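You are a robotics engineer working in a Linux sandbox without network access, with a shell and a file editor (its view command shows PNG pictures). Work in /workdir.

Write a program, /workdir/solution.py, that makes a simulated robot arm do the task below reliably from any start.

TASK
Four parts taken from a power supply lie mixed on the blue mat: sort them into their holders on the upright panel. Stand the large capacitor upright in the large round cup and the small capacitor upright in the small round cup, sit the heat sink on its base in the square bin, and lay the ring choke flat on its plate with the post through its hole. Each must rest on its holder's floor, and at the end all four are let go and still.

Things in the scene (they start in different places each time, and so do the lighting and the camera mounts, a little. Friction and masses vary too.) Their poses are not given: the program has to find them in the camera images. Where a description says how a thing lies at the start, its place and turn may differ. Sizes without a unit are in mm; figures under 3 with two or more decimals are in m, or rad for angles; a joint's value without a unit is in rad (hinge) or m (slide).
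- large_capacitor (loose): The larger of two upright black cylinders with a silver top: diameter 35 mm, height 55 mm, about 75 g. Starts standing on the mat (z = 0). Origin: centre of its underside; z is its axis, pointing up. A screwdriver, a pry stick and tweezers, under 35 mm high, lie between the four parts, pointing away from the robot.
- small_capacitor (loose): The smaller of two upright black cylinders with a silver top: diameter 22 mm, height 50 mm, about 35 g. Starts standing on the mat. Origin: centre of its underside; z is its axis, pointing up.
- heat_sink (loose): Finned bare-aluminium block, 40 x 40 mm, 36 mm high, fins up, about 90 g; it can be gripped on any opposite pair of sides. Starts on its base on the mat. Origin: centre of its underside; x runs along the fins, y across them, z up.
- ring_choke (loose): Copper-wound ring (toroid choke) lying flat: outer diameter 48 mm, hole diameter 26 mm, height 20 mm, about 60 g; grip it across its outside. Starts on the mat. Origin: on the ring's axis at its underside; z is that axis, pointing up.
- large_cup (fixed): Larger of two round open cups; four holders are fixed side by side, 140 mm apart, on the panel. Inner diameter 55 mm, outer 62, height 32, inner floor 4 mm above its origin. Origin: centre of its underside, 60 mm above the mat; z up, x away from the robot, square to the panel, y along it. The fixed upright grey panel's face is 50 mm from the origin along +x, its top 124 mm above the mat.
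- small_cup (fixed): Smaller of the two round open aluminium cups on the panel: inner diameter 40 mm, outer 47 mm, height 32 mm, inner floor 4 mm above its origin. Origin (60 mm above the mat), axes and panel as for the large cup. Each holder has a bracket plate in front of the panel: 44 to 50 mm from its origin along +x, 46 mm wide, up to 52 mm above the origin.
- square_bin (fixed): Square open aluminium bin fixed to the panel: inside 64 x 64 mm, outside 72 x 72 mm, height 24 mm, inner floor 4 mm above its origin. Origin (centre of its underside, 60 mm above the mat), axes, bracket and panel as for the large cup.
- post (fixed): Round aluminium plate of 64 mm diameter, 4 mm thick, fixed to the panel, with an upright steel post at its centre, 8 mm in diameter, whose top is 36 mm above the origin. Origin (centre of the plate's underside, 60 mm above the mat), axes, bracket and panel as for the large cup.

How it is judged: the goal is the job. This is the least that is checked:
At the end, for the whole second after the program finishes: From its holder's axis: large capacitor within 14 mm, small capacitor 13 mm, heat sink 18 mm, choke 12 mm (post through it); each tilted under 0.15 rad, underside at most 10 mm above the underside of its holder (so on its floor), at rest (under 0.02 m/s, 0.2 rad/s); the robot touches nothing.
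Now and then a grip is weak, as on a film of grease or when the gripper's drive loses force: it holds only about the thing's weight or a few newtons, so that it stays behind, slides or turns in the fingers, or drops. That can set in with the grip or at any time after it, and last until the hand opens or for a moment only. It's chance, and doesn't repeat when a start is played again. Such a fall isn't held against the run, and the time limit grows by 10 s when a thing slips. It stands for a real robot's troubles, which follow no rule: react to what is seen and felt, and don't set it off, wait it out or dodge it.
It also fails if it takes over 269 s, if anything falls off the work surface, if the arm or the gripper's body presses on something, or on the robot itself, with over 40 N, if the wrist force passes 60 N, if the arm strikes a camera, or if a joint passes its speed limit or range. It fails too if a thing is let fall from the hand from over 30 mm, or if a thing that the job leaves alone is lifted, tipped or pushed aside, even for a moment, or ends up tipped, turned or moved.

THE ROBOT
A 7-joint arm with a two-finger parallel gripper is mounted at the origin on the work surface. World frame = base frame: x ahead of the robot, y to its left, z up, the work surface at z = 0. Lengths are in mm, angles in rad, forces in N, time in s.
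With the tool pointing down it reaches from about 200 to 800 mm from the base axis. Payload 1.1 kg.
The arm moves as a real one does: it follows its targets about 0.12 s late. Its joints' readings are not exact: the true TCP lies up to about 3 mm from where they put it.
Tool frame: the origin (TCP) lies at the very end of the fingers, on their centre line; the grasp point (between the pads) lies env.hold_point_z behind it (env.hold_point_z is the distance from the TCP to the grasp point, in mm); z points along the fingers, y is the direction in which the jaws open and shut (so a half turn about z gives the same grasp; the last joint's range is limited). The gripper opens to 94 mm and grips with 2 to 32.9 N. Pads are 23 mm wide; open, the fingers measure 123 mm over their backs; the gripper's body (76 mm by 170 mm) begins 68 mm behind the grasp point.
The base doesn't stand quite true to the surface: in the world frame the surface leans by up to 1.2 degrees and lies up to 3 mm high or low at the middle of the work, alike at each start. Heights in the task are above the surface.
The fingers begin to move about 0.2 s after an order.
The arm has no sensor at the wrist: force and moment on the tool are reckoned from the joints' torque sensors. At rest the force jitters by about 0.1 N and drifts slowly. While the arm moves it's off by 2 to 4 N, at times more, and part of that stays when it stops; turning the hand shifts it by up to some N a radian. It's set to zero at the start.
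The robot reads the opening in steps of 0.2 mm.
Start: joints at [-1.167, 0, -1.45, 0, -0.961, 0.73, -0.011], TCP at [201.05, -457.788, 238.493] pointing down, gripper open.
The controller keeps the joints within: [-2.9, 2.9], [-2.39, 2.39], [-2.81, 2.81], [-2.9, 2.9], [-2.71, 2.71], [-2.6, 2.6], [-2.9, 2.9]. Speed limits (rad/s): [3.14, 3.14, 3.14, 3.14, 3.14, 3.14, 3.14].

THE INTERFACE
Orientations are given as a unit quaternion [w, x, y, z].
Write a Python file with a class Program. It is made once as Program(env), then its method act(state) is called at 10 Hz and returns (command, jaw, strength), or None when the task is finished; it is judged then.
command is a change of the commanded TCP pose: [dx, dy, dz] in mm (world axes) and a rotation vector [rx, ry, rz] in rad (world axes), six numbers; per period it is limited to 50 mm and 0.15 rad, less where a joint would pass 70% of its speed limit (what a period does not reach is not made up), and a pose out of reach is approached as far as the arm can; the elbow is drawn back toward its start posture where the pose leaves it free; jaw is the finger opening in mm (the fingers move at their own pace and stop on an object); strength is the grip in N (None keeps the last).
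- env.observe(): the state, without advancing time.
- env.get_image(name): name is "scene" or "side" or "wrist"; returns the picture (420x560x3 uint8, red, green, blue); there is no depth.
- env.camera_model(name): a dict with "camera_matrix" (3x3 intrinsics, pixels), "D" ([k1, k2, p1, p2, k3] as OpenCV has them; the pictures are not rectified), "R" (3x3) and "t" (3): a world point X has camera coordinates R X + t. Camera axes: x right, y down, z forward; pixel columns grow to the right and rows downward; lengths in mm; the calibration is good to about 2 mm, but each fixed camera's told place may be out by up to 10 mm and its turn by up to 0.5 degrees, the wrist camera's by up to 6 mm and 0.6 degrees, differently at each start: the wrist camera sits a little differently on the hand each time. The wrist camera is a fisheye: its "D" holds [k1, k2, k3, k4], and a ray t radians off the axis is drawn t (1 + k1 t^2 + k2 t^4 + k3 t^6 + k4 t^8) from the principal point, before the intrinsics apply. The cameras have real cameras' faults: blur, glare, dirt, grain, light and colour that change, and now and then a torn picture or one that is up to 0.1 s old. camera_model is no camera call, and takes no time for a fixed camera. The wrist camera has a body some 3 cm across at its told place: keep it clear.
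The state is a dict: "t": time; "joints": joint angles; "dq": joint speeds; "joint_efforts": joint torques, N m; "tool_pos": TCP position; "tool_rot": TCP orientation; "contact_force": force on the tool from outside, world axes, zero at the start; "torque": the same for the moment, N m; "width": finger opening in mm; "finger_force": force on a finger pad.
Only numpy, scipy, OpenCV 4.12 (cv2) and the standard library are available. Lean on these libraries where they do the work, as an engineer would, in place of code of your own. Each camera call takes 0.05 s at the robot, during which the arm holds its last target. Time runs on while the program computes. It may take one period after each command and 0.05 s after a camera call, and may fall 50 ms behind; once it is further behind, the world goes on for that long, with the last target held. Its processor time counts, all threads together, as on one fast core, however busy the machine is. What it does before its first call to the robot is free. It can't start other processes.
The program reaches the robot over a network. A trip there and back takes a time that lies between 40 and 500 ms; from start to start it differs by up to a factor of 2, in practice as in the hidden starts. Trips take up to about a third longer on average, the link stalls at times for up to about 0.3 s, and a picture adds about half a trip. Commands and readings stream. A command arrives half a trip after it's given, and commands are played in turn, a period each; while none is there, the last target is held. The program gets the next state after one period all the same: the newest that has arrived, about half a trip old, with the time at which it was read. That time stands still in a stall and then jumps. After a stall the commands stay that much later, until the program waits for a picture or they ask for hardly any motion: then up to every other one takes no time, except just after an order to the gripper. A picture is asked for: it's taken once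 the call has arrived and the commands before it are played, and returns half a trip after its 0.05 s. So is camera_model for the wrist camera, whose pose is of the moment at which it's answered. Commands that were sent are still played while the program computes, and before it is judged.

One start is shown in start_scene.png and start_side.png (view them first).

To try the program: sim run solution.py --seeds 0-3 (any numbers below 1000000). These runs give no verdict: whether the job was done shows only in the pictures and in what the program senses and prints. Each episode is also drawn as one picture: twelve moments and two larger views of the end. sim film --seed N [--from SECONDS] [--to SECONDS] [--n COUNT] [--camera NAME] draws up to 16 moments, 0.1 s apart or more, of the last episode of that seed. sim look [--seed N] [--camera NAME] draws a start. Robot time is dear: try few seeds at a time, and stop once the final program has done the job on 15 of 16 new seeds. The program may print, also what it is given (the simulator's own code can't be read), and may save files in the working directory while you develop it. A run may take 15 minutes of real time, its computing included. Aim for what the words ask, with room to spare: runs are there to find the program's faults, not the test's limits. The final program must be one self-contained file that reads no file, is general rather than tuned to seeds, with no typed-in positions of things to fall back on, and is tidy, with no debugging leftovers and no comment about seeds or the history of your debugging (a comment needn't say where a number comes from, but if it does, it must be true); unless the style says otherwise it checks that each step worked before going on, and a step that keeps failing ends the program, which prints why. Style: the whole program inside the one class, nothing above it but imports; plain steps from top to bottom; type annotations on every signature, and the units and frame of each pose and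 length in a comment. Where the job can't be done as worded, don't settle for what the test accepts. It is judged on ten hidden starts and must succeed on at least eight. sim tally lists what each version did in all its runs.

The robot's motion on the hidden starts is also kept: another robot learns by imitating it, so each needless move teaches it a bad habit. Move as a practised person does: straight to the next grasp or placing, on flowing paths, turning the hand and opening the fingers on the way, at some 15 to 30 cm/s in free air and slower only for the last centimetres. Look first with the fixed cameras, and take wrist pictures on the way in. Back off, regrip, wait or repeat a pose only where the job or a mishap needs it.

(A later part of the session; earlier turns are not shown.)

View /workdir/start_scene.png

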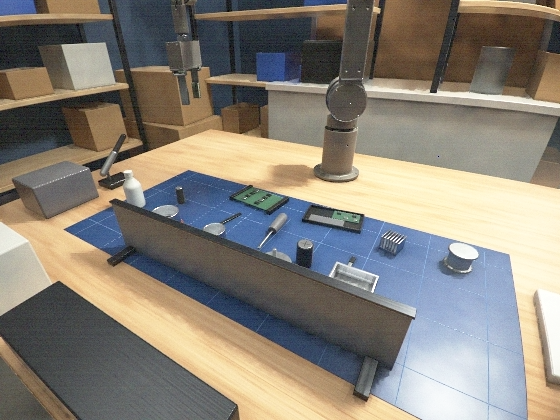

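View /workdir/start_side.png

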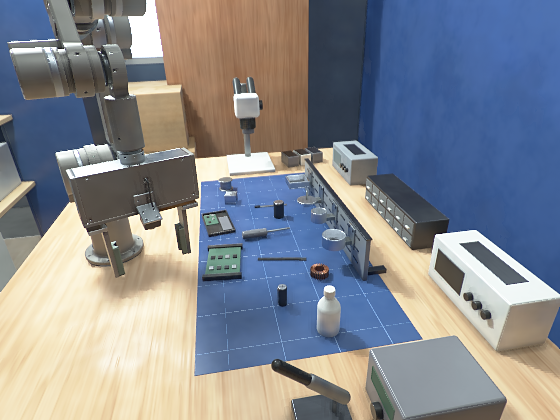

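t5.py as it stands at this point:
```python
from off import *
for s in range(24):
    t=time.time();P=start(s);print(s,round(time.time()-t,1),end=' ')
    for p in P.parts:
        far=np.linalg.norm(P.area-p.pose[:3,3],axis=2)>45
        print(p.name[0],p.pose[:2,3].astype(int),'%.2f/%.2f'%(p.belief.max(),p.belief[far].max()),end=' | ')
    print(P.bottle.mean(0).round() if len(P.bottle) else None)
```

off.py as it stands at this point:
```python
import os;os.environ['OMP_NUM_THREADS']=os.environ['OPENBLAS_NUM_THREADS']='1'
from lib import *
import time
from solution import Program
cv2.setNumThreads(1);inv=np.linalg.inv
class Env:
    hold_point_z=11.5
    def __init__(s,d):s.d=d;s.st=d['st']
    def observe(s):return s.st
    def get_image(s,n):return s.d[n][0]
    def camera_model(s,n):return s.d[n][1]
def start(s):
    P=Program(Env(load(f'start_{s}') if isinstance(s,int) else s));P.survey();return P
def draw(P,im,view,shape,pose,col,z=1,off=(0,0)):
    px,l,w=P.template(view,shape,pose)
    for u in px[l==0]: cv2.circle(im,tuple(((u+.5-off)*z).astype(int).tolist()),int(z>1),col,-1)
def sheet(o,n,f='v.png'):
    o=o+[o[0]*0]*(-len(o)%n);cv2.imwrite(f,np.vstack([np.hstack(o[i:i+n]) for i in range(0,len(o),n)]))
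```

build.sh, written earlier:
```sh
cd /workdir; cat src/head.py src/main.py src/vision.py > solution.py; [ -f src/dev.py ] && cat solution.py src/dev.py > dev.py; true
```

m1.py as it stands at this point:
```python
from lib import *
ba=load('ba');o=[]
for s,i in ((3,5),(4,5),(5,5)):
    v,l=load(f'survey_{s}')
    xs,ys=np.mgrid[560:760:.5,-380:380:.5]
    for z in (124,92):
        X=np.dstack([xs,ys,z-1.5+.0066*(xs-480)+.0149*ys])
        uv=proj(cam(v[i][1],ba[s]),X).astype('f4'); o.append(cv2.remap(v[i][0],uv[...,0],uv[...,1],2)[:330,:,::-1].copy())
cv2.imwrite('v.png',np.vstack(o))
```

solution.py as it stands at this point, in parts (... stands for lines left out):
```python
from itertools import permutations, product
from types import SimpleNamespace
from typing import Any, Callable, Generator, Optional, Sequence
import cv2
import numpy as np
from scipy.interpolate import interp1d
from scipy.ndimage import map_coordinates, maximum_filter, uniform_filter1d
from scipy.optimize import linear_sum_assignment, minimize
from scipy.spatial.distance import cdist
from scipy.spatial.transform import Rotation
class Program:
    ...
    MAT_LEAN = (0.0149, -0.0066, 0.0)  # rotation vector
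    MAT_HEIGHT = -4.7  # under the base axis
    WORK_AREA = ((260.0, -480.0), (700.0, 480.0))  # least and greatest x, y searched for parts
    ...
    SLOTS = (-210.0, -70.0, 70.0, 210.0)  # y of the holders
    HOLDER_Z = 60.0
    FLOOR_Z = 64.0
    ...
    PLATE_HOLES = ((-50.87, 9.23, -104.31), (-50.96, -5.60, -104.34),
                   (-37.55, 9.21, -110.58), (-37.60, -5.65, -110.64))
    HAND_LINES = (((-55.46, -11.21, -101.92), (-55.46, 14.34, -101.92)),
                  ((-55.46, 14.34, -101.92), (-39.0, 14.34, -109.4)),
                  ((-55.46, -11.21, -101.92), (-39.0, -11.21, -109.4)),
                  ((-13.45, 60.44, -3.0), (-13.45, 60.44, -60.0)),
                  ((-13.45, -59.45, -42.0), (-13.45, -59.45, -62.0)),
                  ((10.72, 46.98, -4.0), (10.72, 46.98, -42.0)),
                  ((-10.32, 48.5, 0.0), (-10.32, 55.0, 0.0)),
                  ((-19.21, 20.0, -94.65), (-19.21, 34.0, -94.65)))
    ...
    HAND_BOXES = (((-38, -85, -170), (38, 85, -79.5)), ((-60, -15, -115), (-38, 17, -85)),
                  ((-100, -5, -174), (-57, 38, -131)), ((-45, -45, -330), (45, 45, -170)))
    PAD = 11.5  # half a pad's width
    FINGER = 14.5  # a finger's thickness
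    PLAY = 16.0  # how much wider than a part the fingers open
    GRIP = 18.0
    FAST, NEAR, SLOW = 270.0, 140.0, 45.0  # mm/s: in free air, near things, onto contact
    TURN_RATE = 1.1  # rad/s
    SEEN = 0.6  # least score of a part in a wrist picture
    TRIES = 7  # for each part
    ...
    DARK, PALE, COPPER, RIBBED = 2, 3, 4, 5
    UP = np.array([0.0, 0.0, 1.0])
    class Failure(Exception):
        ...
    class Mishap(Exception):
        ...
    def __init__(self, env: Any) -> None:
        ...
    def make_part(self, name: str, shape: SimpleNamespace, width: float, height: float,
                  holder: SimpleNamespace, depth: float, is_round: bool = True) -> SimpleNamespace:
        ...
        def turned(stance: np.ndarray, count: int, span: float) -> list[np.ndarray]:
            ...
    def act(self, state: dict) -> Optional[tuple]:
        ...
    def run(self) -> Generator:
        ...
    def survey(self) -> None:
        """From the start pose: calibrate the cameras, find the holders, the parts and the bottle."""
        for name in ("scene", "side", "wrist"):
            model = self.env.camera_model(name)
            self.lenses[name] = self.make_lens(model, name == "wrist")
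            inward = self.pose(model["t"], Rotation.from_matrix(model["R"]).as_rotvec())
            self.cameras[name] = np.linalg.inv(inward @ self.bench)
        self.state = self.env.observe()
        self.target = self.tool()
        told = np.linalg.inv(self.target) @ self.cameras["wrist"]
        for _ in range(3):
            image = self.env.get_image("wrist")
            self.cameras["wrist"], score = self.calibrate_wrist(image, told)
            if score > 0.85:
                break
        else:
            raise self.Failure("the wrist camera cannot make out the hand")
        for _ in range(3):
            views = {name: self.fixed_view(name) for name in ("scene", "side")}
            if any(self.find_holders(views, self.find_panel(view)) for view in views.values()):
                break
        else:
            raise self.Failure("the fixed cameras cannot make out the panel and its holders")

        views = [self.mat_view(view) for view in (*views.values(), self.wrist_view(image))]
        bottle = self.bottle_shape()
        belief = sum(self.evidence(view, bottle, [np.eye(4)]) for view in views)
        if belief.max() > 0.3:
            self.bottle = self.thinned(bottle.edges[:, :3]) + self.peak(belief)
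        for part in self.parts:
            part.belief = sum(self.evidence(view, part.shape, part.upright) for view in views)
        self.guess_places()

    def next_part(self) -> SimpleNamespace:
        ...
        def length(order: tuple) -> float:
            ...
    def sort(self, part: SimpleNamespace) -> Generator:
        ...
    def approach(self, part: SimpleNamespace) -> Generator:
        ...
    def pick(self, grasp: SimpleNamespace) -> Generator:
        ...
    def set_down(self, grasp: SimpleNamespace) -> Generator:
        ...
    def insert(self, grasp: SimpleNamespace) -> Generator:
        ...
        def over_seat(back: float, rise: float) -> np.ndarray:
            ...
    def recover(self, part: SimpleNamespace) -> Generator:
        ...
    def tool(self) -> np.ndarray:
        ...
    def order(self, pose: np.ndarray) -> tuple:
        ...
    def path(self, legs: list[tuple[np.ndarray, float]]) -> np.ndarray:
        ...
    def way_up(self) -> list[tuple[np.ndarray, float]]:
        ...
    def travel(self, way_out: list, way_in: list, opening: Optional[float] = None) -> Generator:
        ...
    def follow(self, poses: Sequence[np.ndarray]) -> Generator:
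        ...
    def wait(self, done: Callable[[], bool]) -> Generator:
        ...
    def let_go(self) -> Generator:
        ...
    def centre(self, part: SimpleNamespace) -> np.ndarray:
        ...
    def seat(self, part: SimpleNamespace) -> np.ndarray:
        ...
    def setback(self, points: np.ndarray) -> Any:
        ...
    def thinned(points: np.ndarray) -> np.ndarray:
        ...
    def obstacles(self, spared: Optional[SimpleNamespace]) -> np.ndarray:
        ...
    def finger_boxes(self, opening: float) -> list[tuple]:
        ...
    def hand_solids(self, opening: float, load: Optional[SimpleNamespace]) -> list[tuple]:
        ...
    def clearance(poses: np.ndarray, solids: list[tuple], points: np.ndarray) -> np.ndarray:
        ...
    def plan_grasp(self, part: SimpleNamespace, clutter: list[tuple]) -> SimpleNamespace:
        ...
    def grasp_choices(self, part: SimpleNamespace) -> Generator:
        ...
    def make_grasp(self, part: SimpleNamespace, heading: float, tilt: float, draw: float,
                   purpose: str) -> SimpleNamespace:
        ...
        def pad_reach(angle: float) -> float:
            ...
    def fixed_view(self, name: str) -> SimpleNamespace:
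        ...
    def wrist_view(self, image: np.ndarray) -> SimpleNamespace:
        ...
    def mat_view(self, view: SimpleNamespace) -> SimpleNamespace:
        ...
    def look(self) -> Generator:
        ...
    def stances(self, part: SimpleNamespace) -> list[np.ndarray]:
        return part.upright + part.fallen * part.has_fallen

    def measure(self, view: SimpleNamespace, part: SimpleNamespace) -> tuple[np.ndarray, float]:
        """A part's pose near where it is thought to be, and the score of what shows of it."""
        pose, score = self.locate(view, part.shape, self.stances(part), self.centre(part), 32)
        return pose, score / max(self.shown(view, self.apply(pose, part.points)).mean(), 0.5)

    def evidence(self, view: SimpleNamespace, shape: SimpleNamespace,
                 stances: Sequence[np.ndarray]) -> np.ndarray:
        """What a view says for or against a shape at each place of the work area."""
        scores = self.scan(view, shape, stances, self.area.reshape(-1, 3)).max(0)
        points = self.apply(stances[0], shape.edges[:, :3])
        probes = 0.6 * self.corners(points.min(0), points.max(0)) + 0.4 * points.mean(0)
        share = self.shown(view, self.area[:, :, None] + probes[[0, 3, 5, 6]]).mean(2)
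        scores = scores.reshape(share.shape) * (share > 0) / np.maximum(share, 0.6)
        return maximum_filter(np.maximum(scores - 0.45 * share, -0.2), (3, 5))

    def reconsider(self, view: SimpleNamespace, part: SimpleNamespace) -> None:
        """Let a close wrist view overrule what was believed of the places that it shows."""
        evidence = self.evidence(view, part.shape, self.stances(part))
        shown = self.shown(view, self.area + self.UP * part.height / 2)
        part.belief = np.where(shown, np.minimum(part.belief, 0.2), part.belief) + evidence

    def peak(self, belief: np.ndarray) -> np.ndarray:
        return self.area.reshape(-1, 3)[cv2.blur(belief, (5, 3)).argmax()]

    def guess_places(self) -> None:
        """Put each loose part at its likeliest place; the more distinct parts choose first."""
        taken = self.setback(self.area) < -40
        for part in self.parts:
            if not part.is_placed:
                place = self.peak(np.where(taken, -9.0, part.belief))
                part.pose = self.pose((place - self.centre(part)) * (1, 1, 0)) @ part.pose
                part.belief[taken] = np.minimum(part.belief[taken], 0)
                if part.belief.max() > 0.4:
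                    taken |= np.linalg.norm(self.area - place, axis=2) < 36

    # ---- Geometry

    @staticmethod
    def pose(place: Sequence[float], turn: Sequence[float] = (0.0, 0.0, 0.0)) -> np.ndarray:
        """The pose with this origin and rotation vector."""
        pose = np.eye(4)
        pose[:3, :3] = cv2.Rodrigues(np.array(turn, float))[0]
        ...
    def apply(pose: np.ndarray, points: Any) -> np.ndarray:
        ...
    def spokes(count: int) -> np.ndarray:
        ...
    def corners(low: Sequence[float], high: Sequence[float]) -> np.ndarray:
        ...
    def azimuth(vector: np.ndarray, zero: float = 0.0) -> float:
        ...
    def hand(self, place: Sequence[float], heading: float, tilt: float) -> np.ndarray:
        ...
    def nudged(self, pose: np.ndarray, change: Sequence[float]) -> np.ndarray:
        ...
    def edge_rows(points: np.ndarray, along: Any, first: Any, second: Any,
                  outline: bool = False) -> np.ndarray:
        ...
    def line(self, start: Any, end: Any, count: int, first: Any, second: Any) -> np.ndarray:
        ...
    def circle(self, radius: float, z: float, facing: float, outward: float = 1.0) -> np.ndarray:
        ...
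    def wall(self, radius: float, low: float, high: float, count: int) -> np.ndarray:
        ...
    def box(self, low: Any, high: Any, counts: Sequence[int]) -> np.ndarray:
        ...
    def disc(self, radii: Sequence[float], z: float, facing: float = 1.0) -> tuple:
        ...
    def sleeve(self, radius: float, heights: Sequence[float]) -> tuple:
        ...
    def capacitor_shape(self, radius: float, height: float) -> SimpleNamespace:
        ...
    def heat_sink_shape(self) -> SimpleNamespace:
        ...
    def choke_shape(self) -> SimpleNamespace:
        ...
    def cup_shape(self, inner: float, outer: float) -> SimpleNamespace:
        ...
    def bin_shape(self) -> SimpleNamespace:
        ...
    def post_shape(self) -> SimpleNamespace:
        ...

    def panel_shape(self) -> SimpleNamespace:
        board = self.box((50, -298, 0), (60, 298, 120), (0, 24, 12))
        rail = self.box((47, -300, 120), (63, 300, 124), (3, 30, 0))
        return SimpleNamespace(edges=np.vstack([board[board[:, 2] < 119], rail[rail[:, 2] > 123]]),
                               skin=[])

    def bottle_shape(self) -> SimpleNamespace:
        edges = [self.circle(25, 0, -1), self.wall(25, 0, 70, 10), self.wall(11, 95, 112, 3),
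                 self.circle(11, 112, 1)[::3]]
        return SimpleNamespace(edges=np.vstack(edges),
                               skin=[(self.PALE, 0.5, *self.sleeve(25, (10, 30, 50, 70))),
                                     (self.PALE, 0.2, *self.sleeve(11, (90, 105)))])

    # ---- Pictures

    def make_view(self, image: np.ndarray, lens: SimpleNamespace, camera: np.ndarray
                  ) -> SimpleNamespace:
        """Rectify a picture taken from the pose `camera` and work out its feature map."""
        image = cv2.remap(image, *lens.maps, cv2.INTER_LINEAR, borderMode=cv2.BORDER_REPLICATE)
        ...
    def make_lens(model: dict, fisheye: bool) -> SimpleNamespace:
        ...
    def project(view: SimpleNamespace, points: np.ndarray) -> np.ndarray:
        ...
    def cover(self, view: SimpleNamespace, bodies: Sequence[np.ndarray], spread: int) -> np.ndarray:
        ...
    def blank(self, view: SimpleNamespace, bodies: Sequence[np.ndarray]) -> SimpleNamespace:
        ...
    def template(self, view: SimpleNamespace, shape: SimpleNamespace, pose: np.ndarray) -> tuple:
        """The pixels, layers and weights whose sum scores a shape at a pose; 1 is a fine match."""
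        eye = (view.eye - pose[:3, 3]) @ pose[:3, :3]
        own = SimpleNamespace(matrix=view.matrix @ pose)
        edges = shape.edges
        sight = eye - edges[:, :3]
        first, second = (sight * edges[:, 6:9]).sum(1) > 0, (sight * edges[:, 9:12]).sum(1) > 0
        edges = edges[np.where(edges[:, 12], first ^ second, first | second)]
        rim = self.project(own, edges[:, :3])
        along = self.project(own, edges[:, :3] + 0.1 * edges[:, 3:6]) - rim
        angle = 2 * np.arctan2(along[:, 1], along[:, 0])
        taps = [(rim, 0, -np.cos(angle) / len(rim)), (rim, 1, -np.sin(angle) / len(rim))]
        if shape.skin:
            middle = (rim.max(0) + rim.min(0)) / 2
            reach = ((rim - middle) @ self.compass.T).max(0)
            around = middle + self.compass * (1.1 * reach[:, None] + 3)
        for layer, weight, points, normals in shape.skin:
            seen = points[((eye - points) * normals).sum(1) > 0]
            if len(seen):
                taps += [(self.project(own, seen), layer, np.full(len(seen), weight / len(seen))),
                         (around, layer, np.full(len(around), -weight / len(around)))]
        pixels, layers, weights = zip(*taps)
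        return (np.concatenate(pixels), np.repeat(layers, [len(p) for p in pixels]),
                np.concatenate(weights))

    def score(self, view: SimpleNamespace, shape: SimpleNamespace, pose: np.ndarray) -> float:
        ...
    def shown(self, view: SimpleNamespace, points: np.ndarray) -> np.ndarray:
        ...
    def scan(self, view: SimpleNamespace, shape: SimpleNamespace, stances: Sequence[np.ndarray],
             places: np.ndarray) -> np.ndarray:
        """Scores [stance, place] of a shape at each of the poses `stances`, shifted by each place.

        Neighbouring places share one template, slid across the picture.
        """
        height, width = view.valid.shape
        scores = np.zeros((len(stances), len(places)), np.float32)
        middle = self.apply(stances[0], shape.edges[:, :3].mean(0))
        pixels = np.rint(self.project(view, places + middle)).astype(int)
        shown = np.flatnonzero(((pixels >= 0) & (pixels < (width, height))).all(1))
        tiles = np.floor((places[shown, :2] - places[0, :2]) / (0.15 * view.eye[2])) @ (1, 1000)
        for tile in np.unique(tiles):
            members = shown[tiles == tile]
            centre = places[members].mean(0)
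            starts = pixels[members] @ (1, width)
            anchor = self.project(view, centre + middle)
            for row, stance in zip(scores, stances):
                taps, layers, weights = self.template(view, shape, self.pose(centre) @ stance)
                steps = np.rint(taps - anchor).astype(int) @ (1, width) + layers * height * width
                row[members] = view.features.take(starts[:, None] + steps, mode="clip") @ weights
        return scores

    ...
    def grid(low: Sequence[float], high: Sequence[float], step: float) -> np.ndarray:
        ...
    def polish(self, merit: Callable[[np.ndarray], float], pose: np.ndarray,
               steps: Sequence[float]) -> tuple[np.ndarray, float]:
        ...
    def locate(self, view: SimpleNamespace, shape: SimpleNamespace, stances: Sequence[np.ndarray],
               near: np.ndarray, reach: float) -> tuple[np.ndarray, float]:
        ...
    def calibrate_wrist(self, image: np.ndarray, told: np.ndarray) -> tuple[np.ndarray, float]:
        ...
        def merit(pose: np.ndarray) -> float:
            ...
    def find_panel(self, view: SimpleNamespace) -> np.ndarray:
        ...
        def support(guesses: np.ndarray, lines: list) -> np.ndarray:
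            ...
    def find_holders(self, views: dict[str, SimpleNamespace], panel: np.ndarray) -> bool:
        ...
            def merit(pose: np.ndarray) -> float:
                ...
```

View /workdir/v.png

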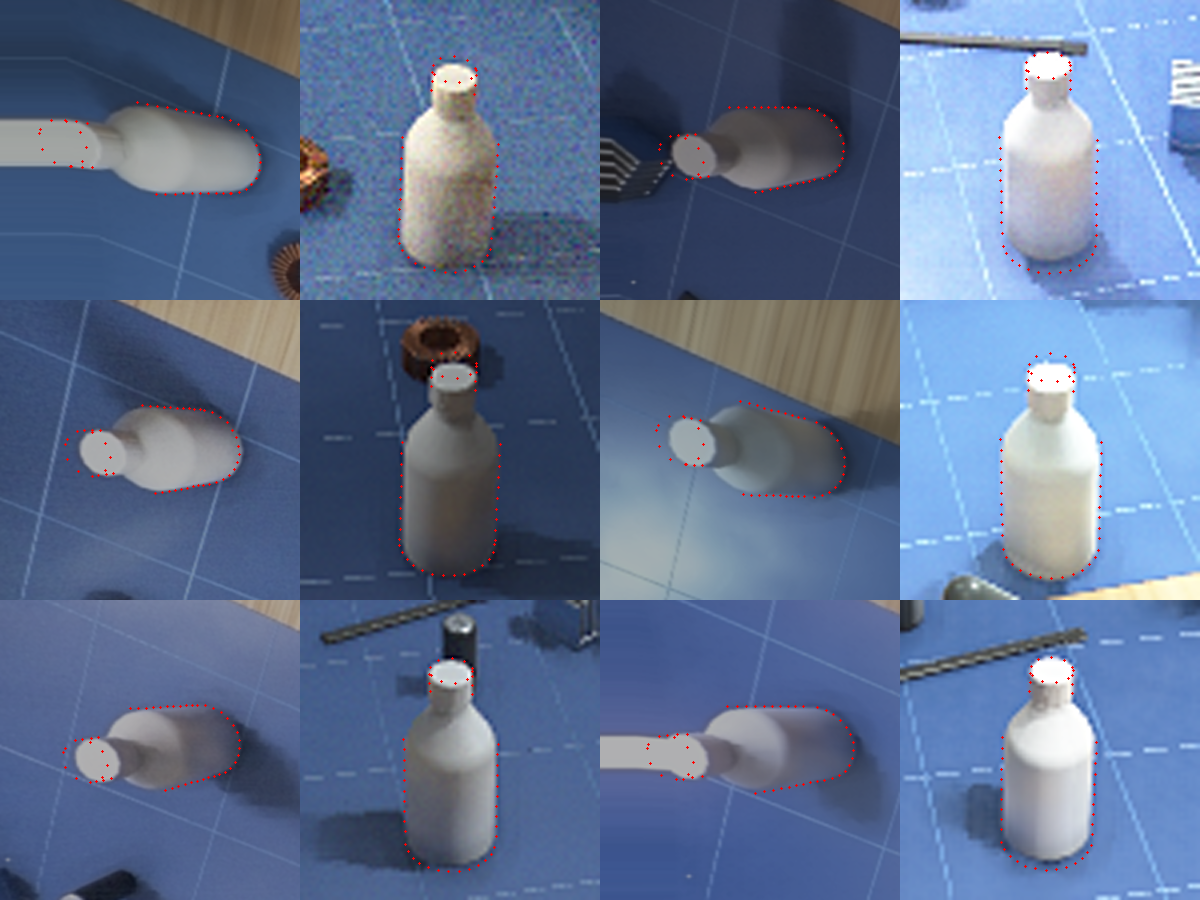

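```bash
cd /workdir; cat > ed.py <<'E'
import os
def sub(a,b):
    n=0
    for f in('head','main','vision'):
        p=f'/workdir/src/{f}.py';s=open(p).read()
        if a in s: n+=s.count(a);open(p,'w').write(s.replace(a,b))
    if n!=1:print('!!',n,a[:70])
    os.system('sh /workdir/build.sh')
def method(name,new):
    import re
    for f in('main','vision'):
        p=f'/workdir/src/{f}.py';s=open(p).read();a=s.find(f'    def {name}(')
        if a>=0:
            m=re.search(r'\n    (def |@|# ----)',s[a:]);b=a+m.start()+1 if m else len(s)
            open(p,'w').write(s[:a]+(new.strip('\n')+'\n'+('\n' if m else '') if new else '')+s[b:]);os.system('sh /workdir/build.sh');return
    print('!! no',name)
E
python3 - <<'E'
from ed import *
sub("np.full(len(around), -weight / len(around))","np.full(len(around), -abs(weight) / len(around))")
sub("tiles = np.floor((places[shown, :2] - places[0, :2]) / (0.15 * view.eye[2])) @ (1, 1000)",
"""size = 0.15 * np.linalg.norm(places - view.eye, axis=1).min()
        tiles = np.floor((places[shown] - places.min(0)) / size) @ (1, 1000, 0)""")
method('bottle_shape','''
    def bottle_shape(self) -> SimpleNamespace:
        edges = [self.circle(24, 2, -1), self.wall(24, 0, 76, 10), self.wall(11, 88, 105, 3),
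                 self.circle(11, 105, 1)[::2]]
        return SimpleNamespace(edges=np.vstack(edges),
                               skin=[(self.PALE, 0.5, *self.sleeve(24, (10, 30, 50, 70))),
                                     (self.PALE, 0.2, *self.sleeve(11, (88, 100)))])
''')
method('evidence','''
    def evidence(self, view: SimpleNamespace, shape: SimpleNamespace,
                 stances: Sequence[np.ndarray]) -> np.ndarray:
        """What a view says for or against a shape at each place of the work area."""
        points = self.apply(stances[0], shape.edges[:, :3])
        probes = 0.6 * self.corners(points.min(0), points.max(0)) + 0.4 * points.mean(0)
        share = self.shown(view, self.area[:, :, None] + probes[[0, 3, 5, 6]]).mean(2)
        # Bare mat needs no closer look.
        marked = cv2.blur(view.features[self.DARK:self.RIBBED].max(0), (7, 7))
        at = self.project(view, self.area + points.mean(0))
        worth = (share > 0) & (map_coordinates(marked, [at[..., 1], at[..., 0]], order=0) > 0.15)
        scores = np.zeros(share.shape)
        if worth.any():
            scores[worth] = self.scan(view, shape, stances, self.area[worth]).max(0)
        scores = scores / np.maximum(share, 0.75) - 0.45 * np.sqrt(share)
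        return maximum_filter(np.maximum(scores, -0.2), (3, 5))

    def find_clutter(self, view: SimpleNamespace, part: SimpleNamespace) -> list[tuple]:
        """The outlines of whatever else lies near a part. Their height is unknown, so they are
        given at three, each with a weight for how likely something is there."""
        smooth = cv2.log(cv2.medianBlur(view.image, 5).astype(np.float32) + 10)
        contrast = cv2.morphologyEx(smooth, cv2.MORPH_GRADIENT, np.ones((3, 3))).max(2)
        own = self.cover(view, [self.apply(part.pose, part.points)], 6)
        rows, columns = np.nonzero((contrast > 0.25) & view.valid & ~own)
        rays = np.c_[columns, rows, np.ones(len(rows))] @ np.linalg.inv(view.matrix[:, :3]).T
        layers = []
        for weight, height in ((5.0, 4), (1.0, 17), (0.2, 30)):
            points = view.eye + rays * (height - view.eye[2]) / rays[:, 2:]
            near = np.linalg.norm(points - part.pose[:3, 3], axis=1) < 220
            layers.append((weight, self.thinned(points[near])))
        return layers
''')
sub('''        if belief.max() > 0.3:
            self.bottle = self.thinned(bottle.edges[:, :3]) + self.peak(belief)
''','''        self.bottle = self.thinned(bottle.edges[:, :3]) + self.peak(belief)
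''')
sub("""            part.belief = sum(self.evidence(view, part.shape, part.upright) for view in views)
""","""            part.belief = sum(self.evidence(view, part.shape, part.upright) for view in views)
            part.belief -= np.linalg.norm(self.area, axis=2) > self.WORK_AREA[1][0]
""")
E
python3 t5.py | cut -d'|' -f1,4,5
cat > t7.py <<'E'
from off import *
o=[]
for s in (3,4,5):
    P=start(s);v,l=load(f'survey_{s}');print(s,P.panel.pose[:2,3],P.panel.pose[1,0]);base=[p.pose for p in P.parts];print([b[:2,3] for b in base])
    for i,(im,st) in enumerate(v):
        P.env.d['wrist']=(im,None);P.env.st=st
        for p in P.parts:p.seat=None
        t=time.time();g=P.look()
        try:
            while 1:next(g)
        except StopIteration as e:w=e.value
        print(' ',i,round(time.time()-t,2),[(p.name[0],p.seat) for p in P.parts if p.seat is not None],end=' ');m=P.mat_view(w)
        for p,b in zip(P.parts,base):
            p.pose=b;sh=P.shown(m,P.apply(b,p.points)).mean()
            if sh>.5:
                t=time.time();f,sc=P.measure(m,p);print('|',p.name[0],f[:2,3],round(P.azimuth(f[:3,0]),2),'%.2f %.1f %.2fs'%(sc,sh,time.time()-t),end=' ');p.pose=f;q=p
        print()
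        if i in(2,6,9,10):
            x=w.image[...,::-1].copy();x[~m.valid]//=2
            for u in P.project(w,P.find_clutter(m,q)[0][1]):cv2.circle(x,tuple(u.round().astype(int).tolist()),1,(0,0,255),-1)
            o.append(x[30:430,60:700])
sheet(o,3)
E
python3 t7.py
```

View /workdir/v.png

```text
0 1.7 r [440  24] 2.11/0.00 | h [ 492 -368] 0.34/0.30 | [ 488. -404.   46.]
1 2.1 r [ 564 -156] 1.04/0.06 | h [512 436] 0.55/0.46 | [ 508. -456.   46.]
2 2.3 r [ 440 -256] 2.48/0.00 | h [500 -76] 0.87/0.26 | [ 464. -412.   46.]
3 2.3 r [520 172] 1.66/0.20 | h [416 148] 0.39/0.21 | [ 484. -416.   46.]
4 2.2 r [ 428 -368] 2.22/0.00 | h [512 148] 0.49/0.12 | [ 512. -420.   46.]
5 1.7 r [ 428 -136] 2.25/0.00 | h [ 564 -332] 1.30/0.24 | [ 456. -392.   46.]
6 2.0 r [ 452 -264] 2.38/0.00 | h [448  68] 0.84/0.34 | [ 436. -416.   46.]
7 1.7 r [356 344] 1.54/0.00 | h [ 408 -156] 1.31/0.77 | [ 452. -452.   46.]
8 1.5 r [404 244] 0.66/0.00 | h [436 116] 0.96/0.41 | [ 520. -452.   46.]
9 1.7 r [ 500 -164] 2.44/0.01 | h [428 -12] 0.73/0.30 | [ 440. -424.   46.]
10 2.0 r [448  28] 1.47/0.00 | h [480 -56] 0.70/0.30 | [ 536. -440.   46.]
11 2.1 r [388 368] 2.06/0.10 | h [520  36] 0.87/0.35 | [ 500. -436.   46.]
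12 2.1 r [ 500 -260] 2.52/0.00 | h [564  44] 1.17/0.22 | [ 508. -400.   46.]
13 1.5 r [472 252] 1.94/0.05 | h [ 540 -192] 0.30/0.30 | [ 508. -460.   46.]
14 1.9 r [492  72] 1.62/0.00 | h [ 552 -212] 0.99/0.13 | [ 436. -388.   46.]
15 1.5 r [556 360] 1.02/0.00 | h [472 180] 1.05/0.37 | [ 472. -384.   46.]
16 1.3 r [ 380 -384] 2.41/0.00 | h [444 180] 0.96/0.35 | [ 488. -412.   46.]
17 1.4 r [ 356 -360] 2.66/0.00 | h [508 -60] 0.57/0.07 | [ 488. -440.   46.]
18 2.0 r [ 480 -224] 1.54/0.00 | h [ 484 -120] 1.18/0.27 | [ 496. -408.   46.]
19 1.3 r [556  -8] 0.59/0.00 | h [ 540 -316] 0.91/0.53 | [ 460. -436.   46.]
20 1.8 r [ 448 -320] 3.14/0.00 | h [ 424 -100] 0.72/0.18 | [ 516. -464.   46.]
21 1.5 r [408 312] 1.74/0.12 | h [ 548 -368] 0.62/0.27 | [ 496. -456.   46.]
22 1.8 r [ 508 -332] 2.68/0.00 | h [548 196] 1.17/0.49 | [ 540. -448.   46.]
23 2.2 r [412 272] 2.06/0.07 | h [ 456 -188] 1.70/0.35 | [ 496. -432.   46.]
3 [636.96   1.63] 0.017208896756256184
[array([520., 172.]), array([ 548., -356.]), array([552., -48.]), array([416., 148.])]
  0 0.04 [] | l [ 545.66 -362.47] 0.0 0.90 0.6 0.01s 
  1 0.05 [] | l [ 544.46 -361.9 ] 0.0 1.19 1.0 0.01s 
  2 0.05 [] | l [ 544.5  -359.88] 0.0 1.32 1.0 0.01s 
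  3 0.05 [('r', array([ 635.66, -210.81]))] | l [ 544.93 -358.74] 0.0 1.46 1.0 0.01s | s [549.78 -49.31] 0.0 1.27 0.9 0.01s 
  4 0.06 [('l', array([633.96, -72.78]))] | s [549.83 -50.34] 0.0 1.49 1.0 0.01s 
  5 0.07 [('r', array([ 635.82, -210.9 ])), ('l', array([633.88, -71.03])), ('s', array([632.07,  68.7 ])), ('h', array([630.59, 208.05]))] | r [518.14 173.75] 0.0 1.31 1.0 0.01s | l [ 545.01 -360.08] 0.0 1.41 0.9 0.01s | s [548.99 -49.26] 0.0 1.32 1.0 0.01s | h [412.67 150.23] -0.08 1.34 0.8 0.06s 
  6 0.06 [('s', array([630.96,  68.59]))] | r [517.42 173.45] 0.0 1.17 1.0 0.01s | h [411.96 150.07] 3.05 1.12 1.0 0.09s 
  7 0.05 [] | r [517.29 172.26] 0.0 1.29 1.0 0.01s | h [411.69 150.1 ] -0.05 1.18 1.0 0.09s 
  8 0.05 [] | r [516.85 173.71] 0.0 1.32 1.0 0.01s 
  9 0.08 [('s', array([631.72,  68.54])), ('h', array([629.91, 208.03]))] | r [518.36 172.85] 0.0 1.18 1.0 0.01s | s [549.08 -49.33] 0.0 1.48 1.0 0.01s | h [413.39 166.73] -0.06 0.84 0.5 0.07s 
  10 0.06 [] | r [518.47 172.13] 0.0 1.35 1.0 0.01s | s [549.54 -49.63] 0.0 1.39 1.0 0.01s | h [413.55 148.9 ] 3.06 1.11 1.0 0.07s 
  11 0.07 [('r', array([ 636.36, -211.27])), ('l', array([634.48, -71.77])), ('s', array([632.84,  67.51]))] | r [518.92 172.5 ] 0.0 1.54 0.7 0.01s | l [ 544.67 -357.15] 0.0 1.32 1.0 0.01s | s [549.56 -49.83] 0.0 1.29 1.0 0.01s | h [414.39 148.72] 3.07 1.08 1.0 0.07s 
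4 [640.81  51.8 ] -0.07961685535126752
[array([ 428., -368.]), array([ 556., -172.]), array([480., 244.]), array([512., 148.])]
  0 0.06 [] | r [ 429.81 -369.  ] 0.0 1.31 1.0 0.01s 
  1 0.05 [] | r [ 431.04 -368.46] 0.0 1.05 1.0 0.01s | l [ 560.29 -174.85] 0.0 1.34 1.0 0.02s 
  2 0.05 [] | r [ 431.97 -367.97] 0.0 1.15 1.0 0.01s 
  3 0.06 [('l', array([ 626.16, -155.01]))] | l [ 559.13 -173.42] 0.0 1.30 1.0 0.01s 
  4 0.07 [('r', array([636.66, -17.54])), ('l', array([ 624.44, -155.91]))] | l [ 557.62 -172.85] 0.0 1.04 1.0 0.01s 
  5 0.08 [('r', array([637.66, -16.35])), ('l', array([ 625.82, -155.37])), ('s', array([649.32, 122.7 ])), ('h', array([661.5 , 261.21]))] | r [ 430.82 -368.21] 0.0 1.36 1.0 0.01s | l [ 558.48 -173.31] 0.0 1.32 1.0 0.01s | s [486.31 244.12] 0.0 1.54 1.0 0.01s | h [518.83 140.93] 2.62 1.37 1.0 0.08s 
  6 0.06 [('r', array([637.68, -15.36])), ('s', array([650.06, 123.56]))] | s [486.38 245.2 ] 0.0 0.80 0.9 0.01s | h [519.99 141.65] 2.61 1.20 1.0 0.12s 
  7 0.04 [] | s [485.09 244.23] 0.0 1.42 1.0 0.01s | h [518.07 140.94] 2.61 1.34 1.0 0.08s 
  8 0.04 [] | s [486.01 245.47] 0.0 1.20 1.0 0.01s | h [518.31 141.49] 2.62 1.33 1.0 0.08s 
  9 0.06 [('r', array([637.77, -16.15])), ('s', array([649.32, 123.13])), ('h', array([661.84, 262.01]))] | s [486.53 244.73] 0.0 1.30 0.9 0.01s | h [519.46 141.12] 2.61 1.07 1.0 0.07s 
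  10 0.06 [('r', array([637.63, -16.32])), ('l', array([ 625.9 , -155.14]))] | l [ 560.97 -173.21] 0.0 1.45 1.0 0.01s | s [486.77 243.24] 0.0 1.53 1.0 0.01s | h [519.02 140.48] 2.61 1.25 1.0 0.07s 
  11 0.05 [('r', array([638.11, -16.79])), ('l', array([ 626.06, -155.63]))] | r [ 431.5  -367.76] 0.0 1.49 0.8 0.01s | l [ 561.73 -172.48] 0.0 1.12 1.0 0.02s | h [519.77 139.17] 2.62 1.31 1.0 0.07s 
5 [645.16  27.59] -0.03889131714612788
[array([ 428., -136.]), array([480., 140.]), array([444., 276.]), array([ 564., -332.])]
  0 0.05 [] | r [ 428.18 -136.68] 0.0 1.47 0.5 0.01s 
  1 0.05 [] | r [ 429.1  -136.02] 0.0 1.48 1.0 0.01s | h [ 561.23 -333.72] 2.77 1.28 1.0 0.08s 
  2 0.05 [] | r [ 429.04 -134.99] 0.0 1.22 1.0 0.01s | h [ 561.62 -333.2 ] 2.78 1.24 1.0 0.08s 
  3 0.06 [('h', array([ 634.84, -181.74]))] | r [ 428.64 -134.86] 0.0 1.38 1.0 0.01s | h [ 560.37 -332.19] 2.78 1.14 1.0 0.06s 
  4 0.06 [('s', array([640.63, -43.32]))] | r [ 429.1  -135.45] 0.0 1.25 1.0 0.01s 
  5 0.07 [('r', array([647.14,  97.58])), ('l', array([653.12, 237.07])), ('s', array([640.8, -41.7])), ('h', array([ 634.42, -180.95]))] | l [479.82 140.55] 0.0 1.18 1.0 0.01s | s [443.85 276.73] 0.0 1.66 1.0 0.01s | h [ 560.48 -331.83] 2.78 1.22 1.0 0.05s 
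  6 0.06 [('r', array([646.75,  97.35]))] | l [479.4 143.2] 0.0 0.97 1.0 0.01s 
  7 0.05 [] | l [479.17 139.88] 0.0 0.99 1.0 0.01s | s [443.35 276.36] 0.0 1.48 1.0 0.01s 
  8 0.05 [] | l [478.29 142.84] 0.0 1.40 0.9 0.01s | s [443.47 276.61] 0.0 1.15 1.0 0.01s 
  9 0.07 [('r', array([647.47,  97.76])), ('l', array([653.99, 237.2 ])), ('s', array([641.09, -41.13]))] | r [ 428.24 -134.47] 0.0 1.41 1.0 0.01s | l [480.12 141.7 ] 0.0 1.38 0.6 0.01s | s [443.98 276.47] 0.0 1.59 0.6 0.01s 
  10 0.05 [] | r [ 428.56 -134.97] 0.0 1.60 0.6 0.01s | l [479.9  141.56] 0.0 1.46 1.0 0.01s | s [444.31 275.28] 0.0 1.67 1.0 0.01s 
  11 0.07 [('r', array([648.01,  96.72])), ('s', array([641.42, -42.32])), ('h', array([ 635.43, -181.55]))] | r [ 429.63 -134.67] 0.0 1.48 0.9 0.01s | l [480.72 141.77] 0.0 1.47 1.0 0.01s | h [ 561.47 -332.22] 2.79 1.24 1.0 0.08s
```

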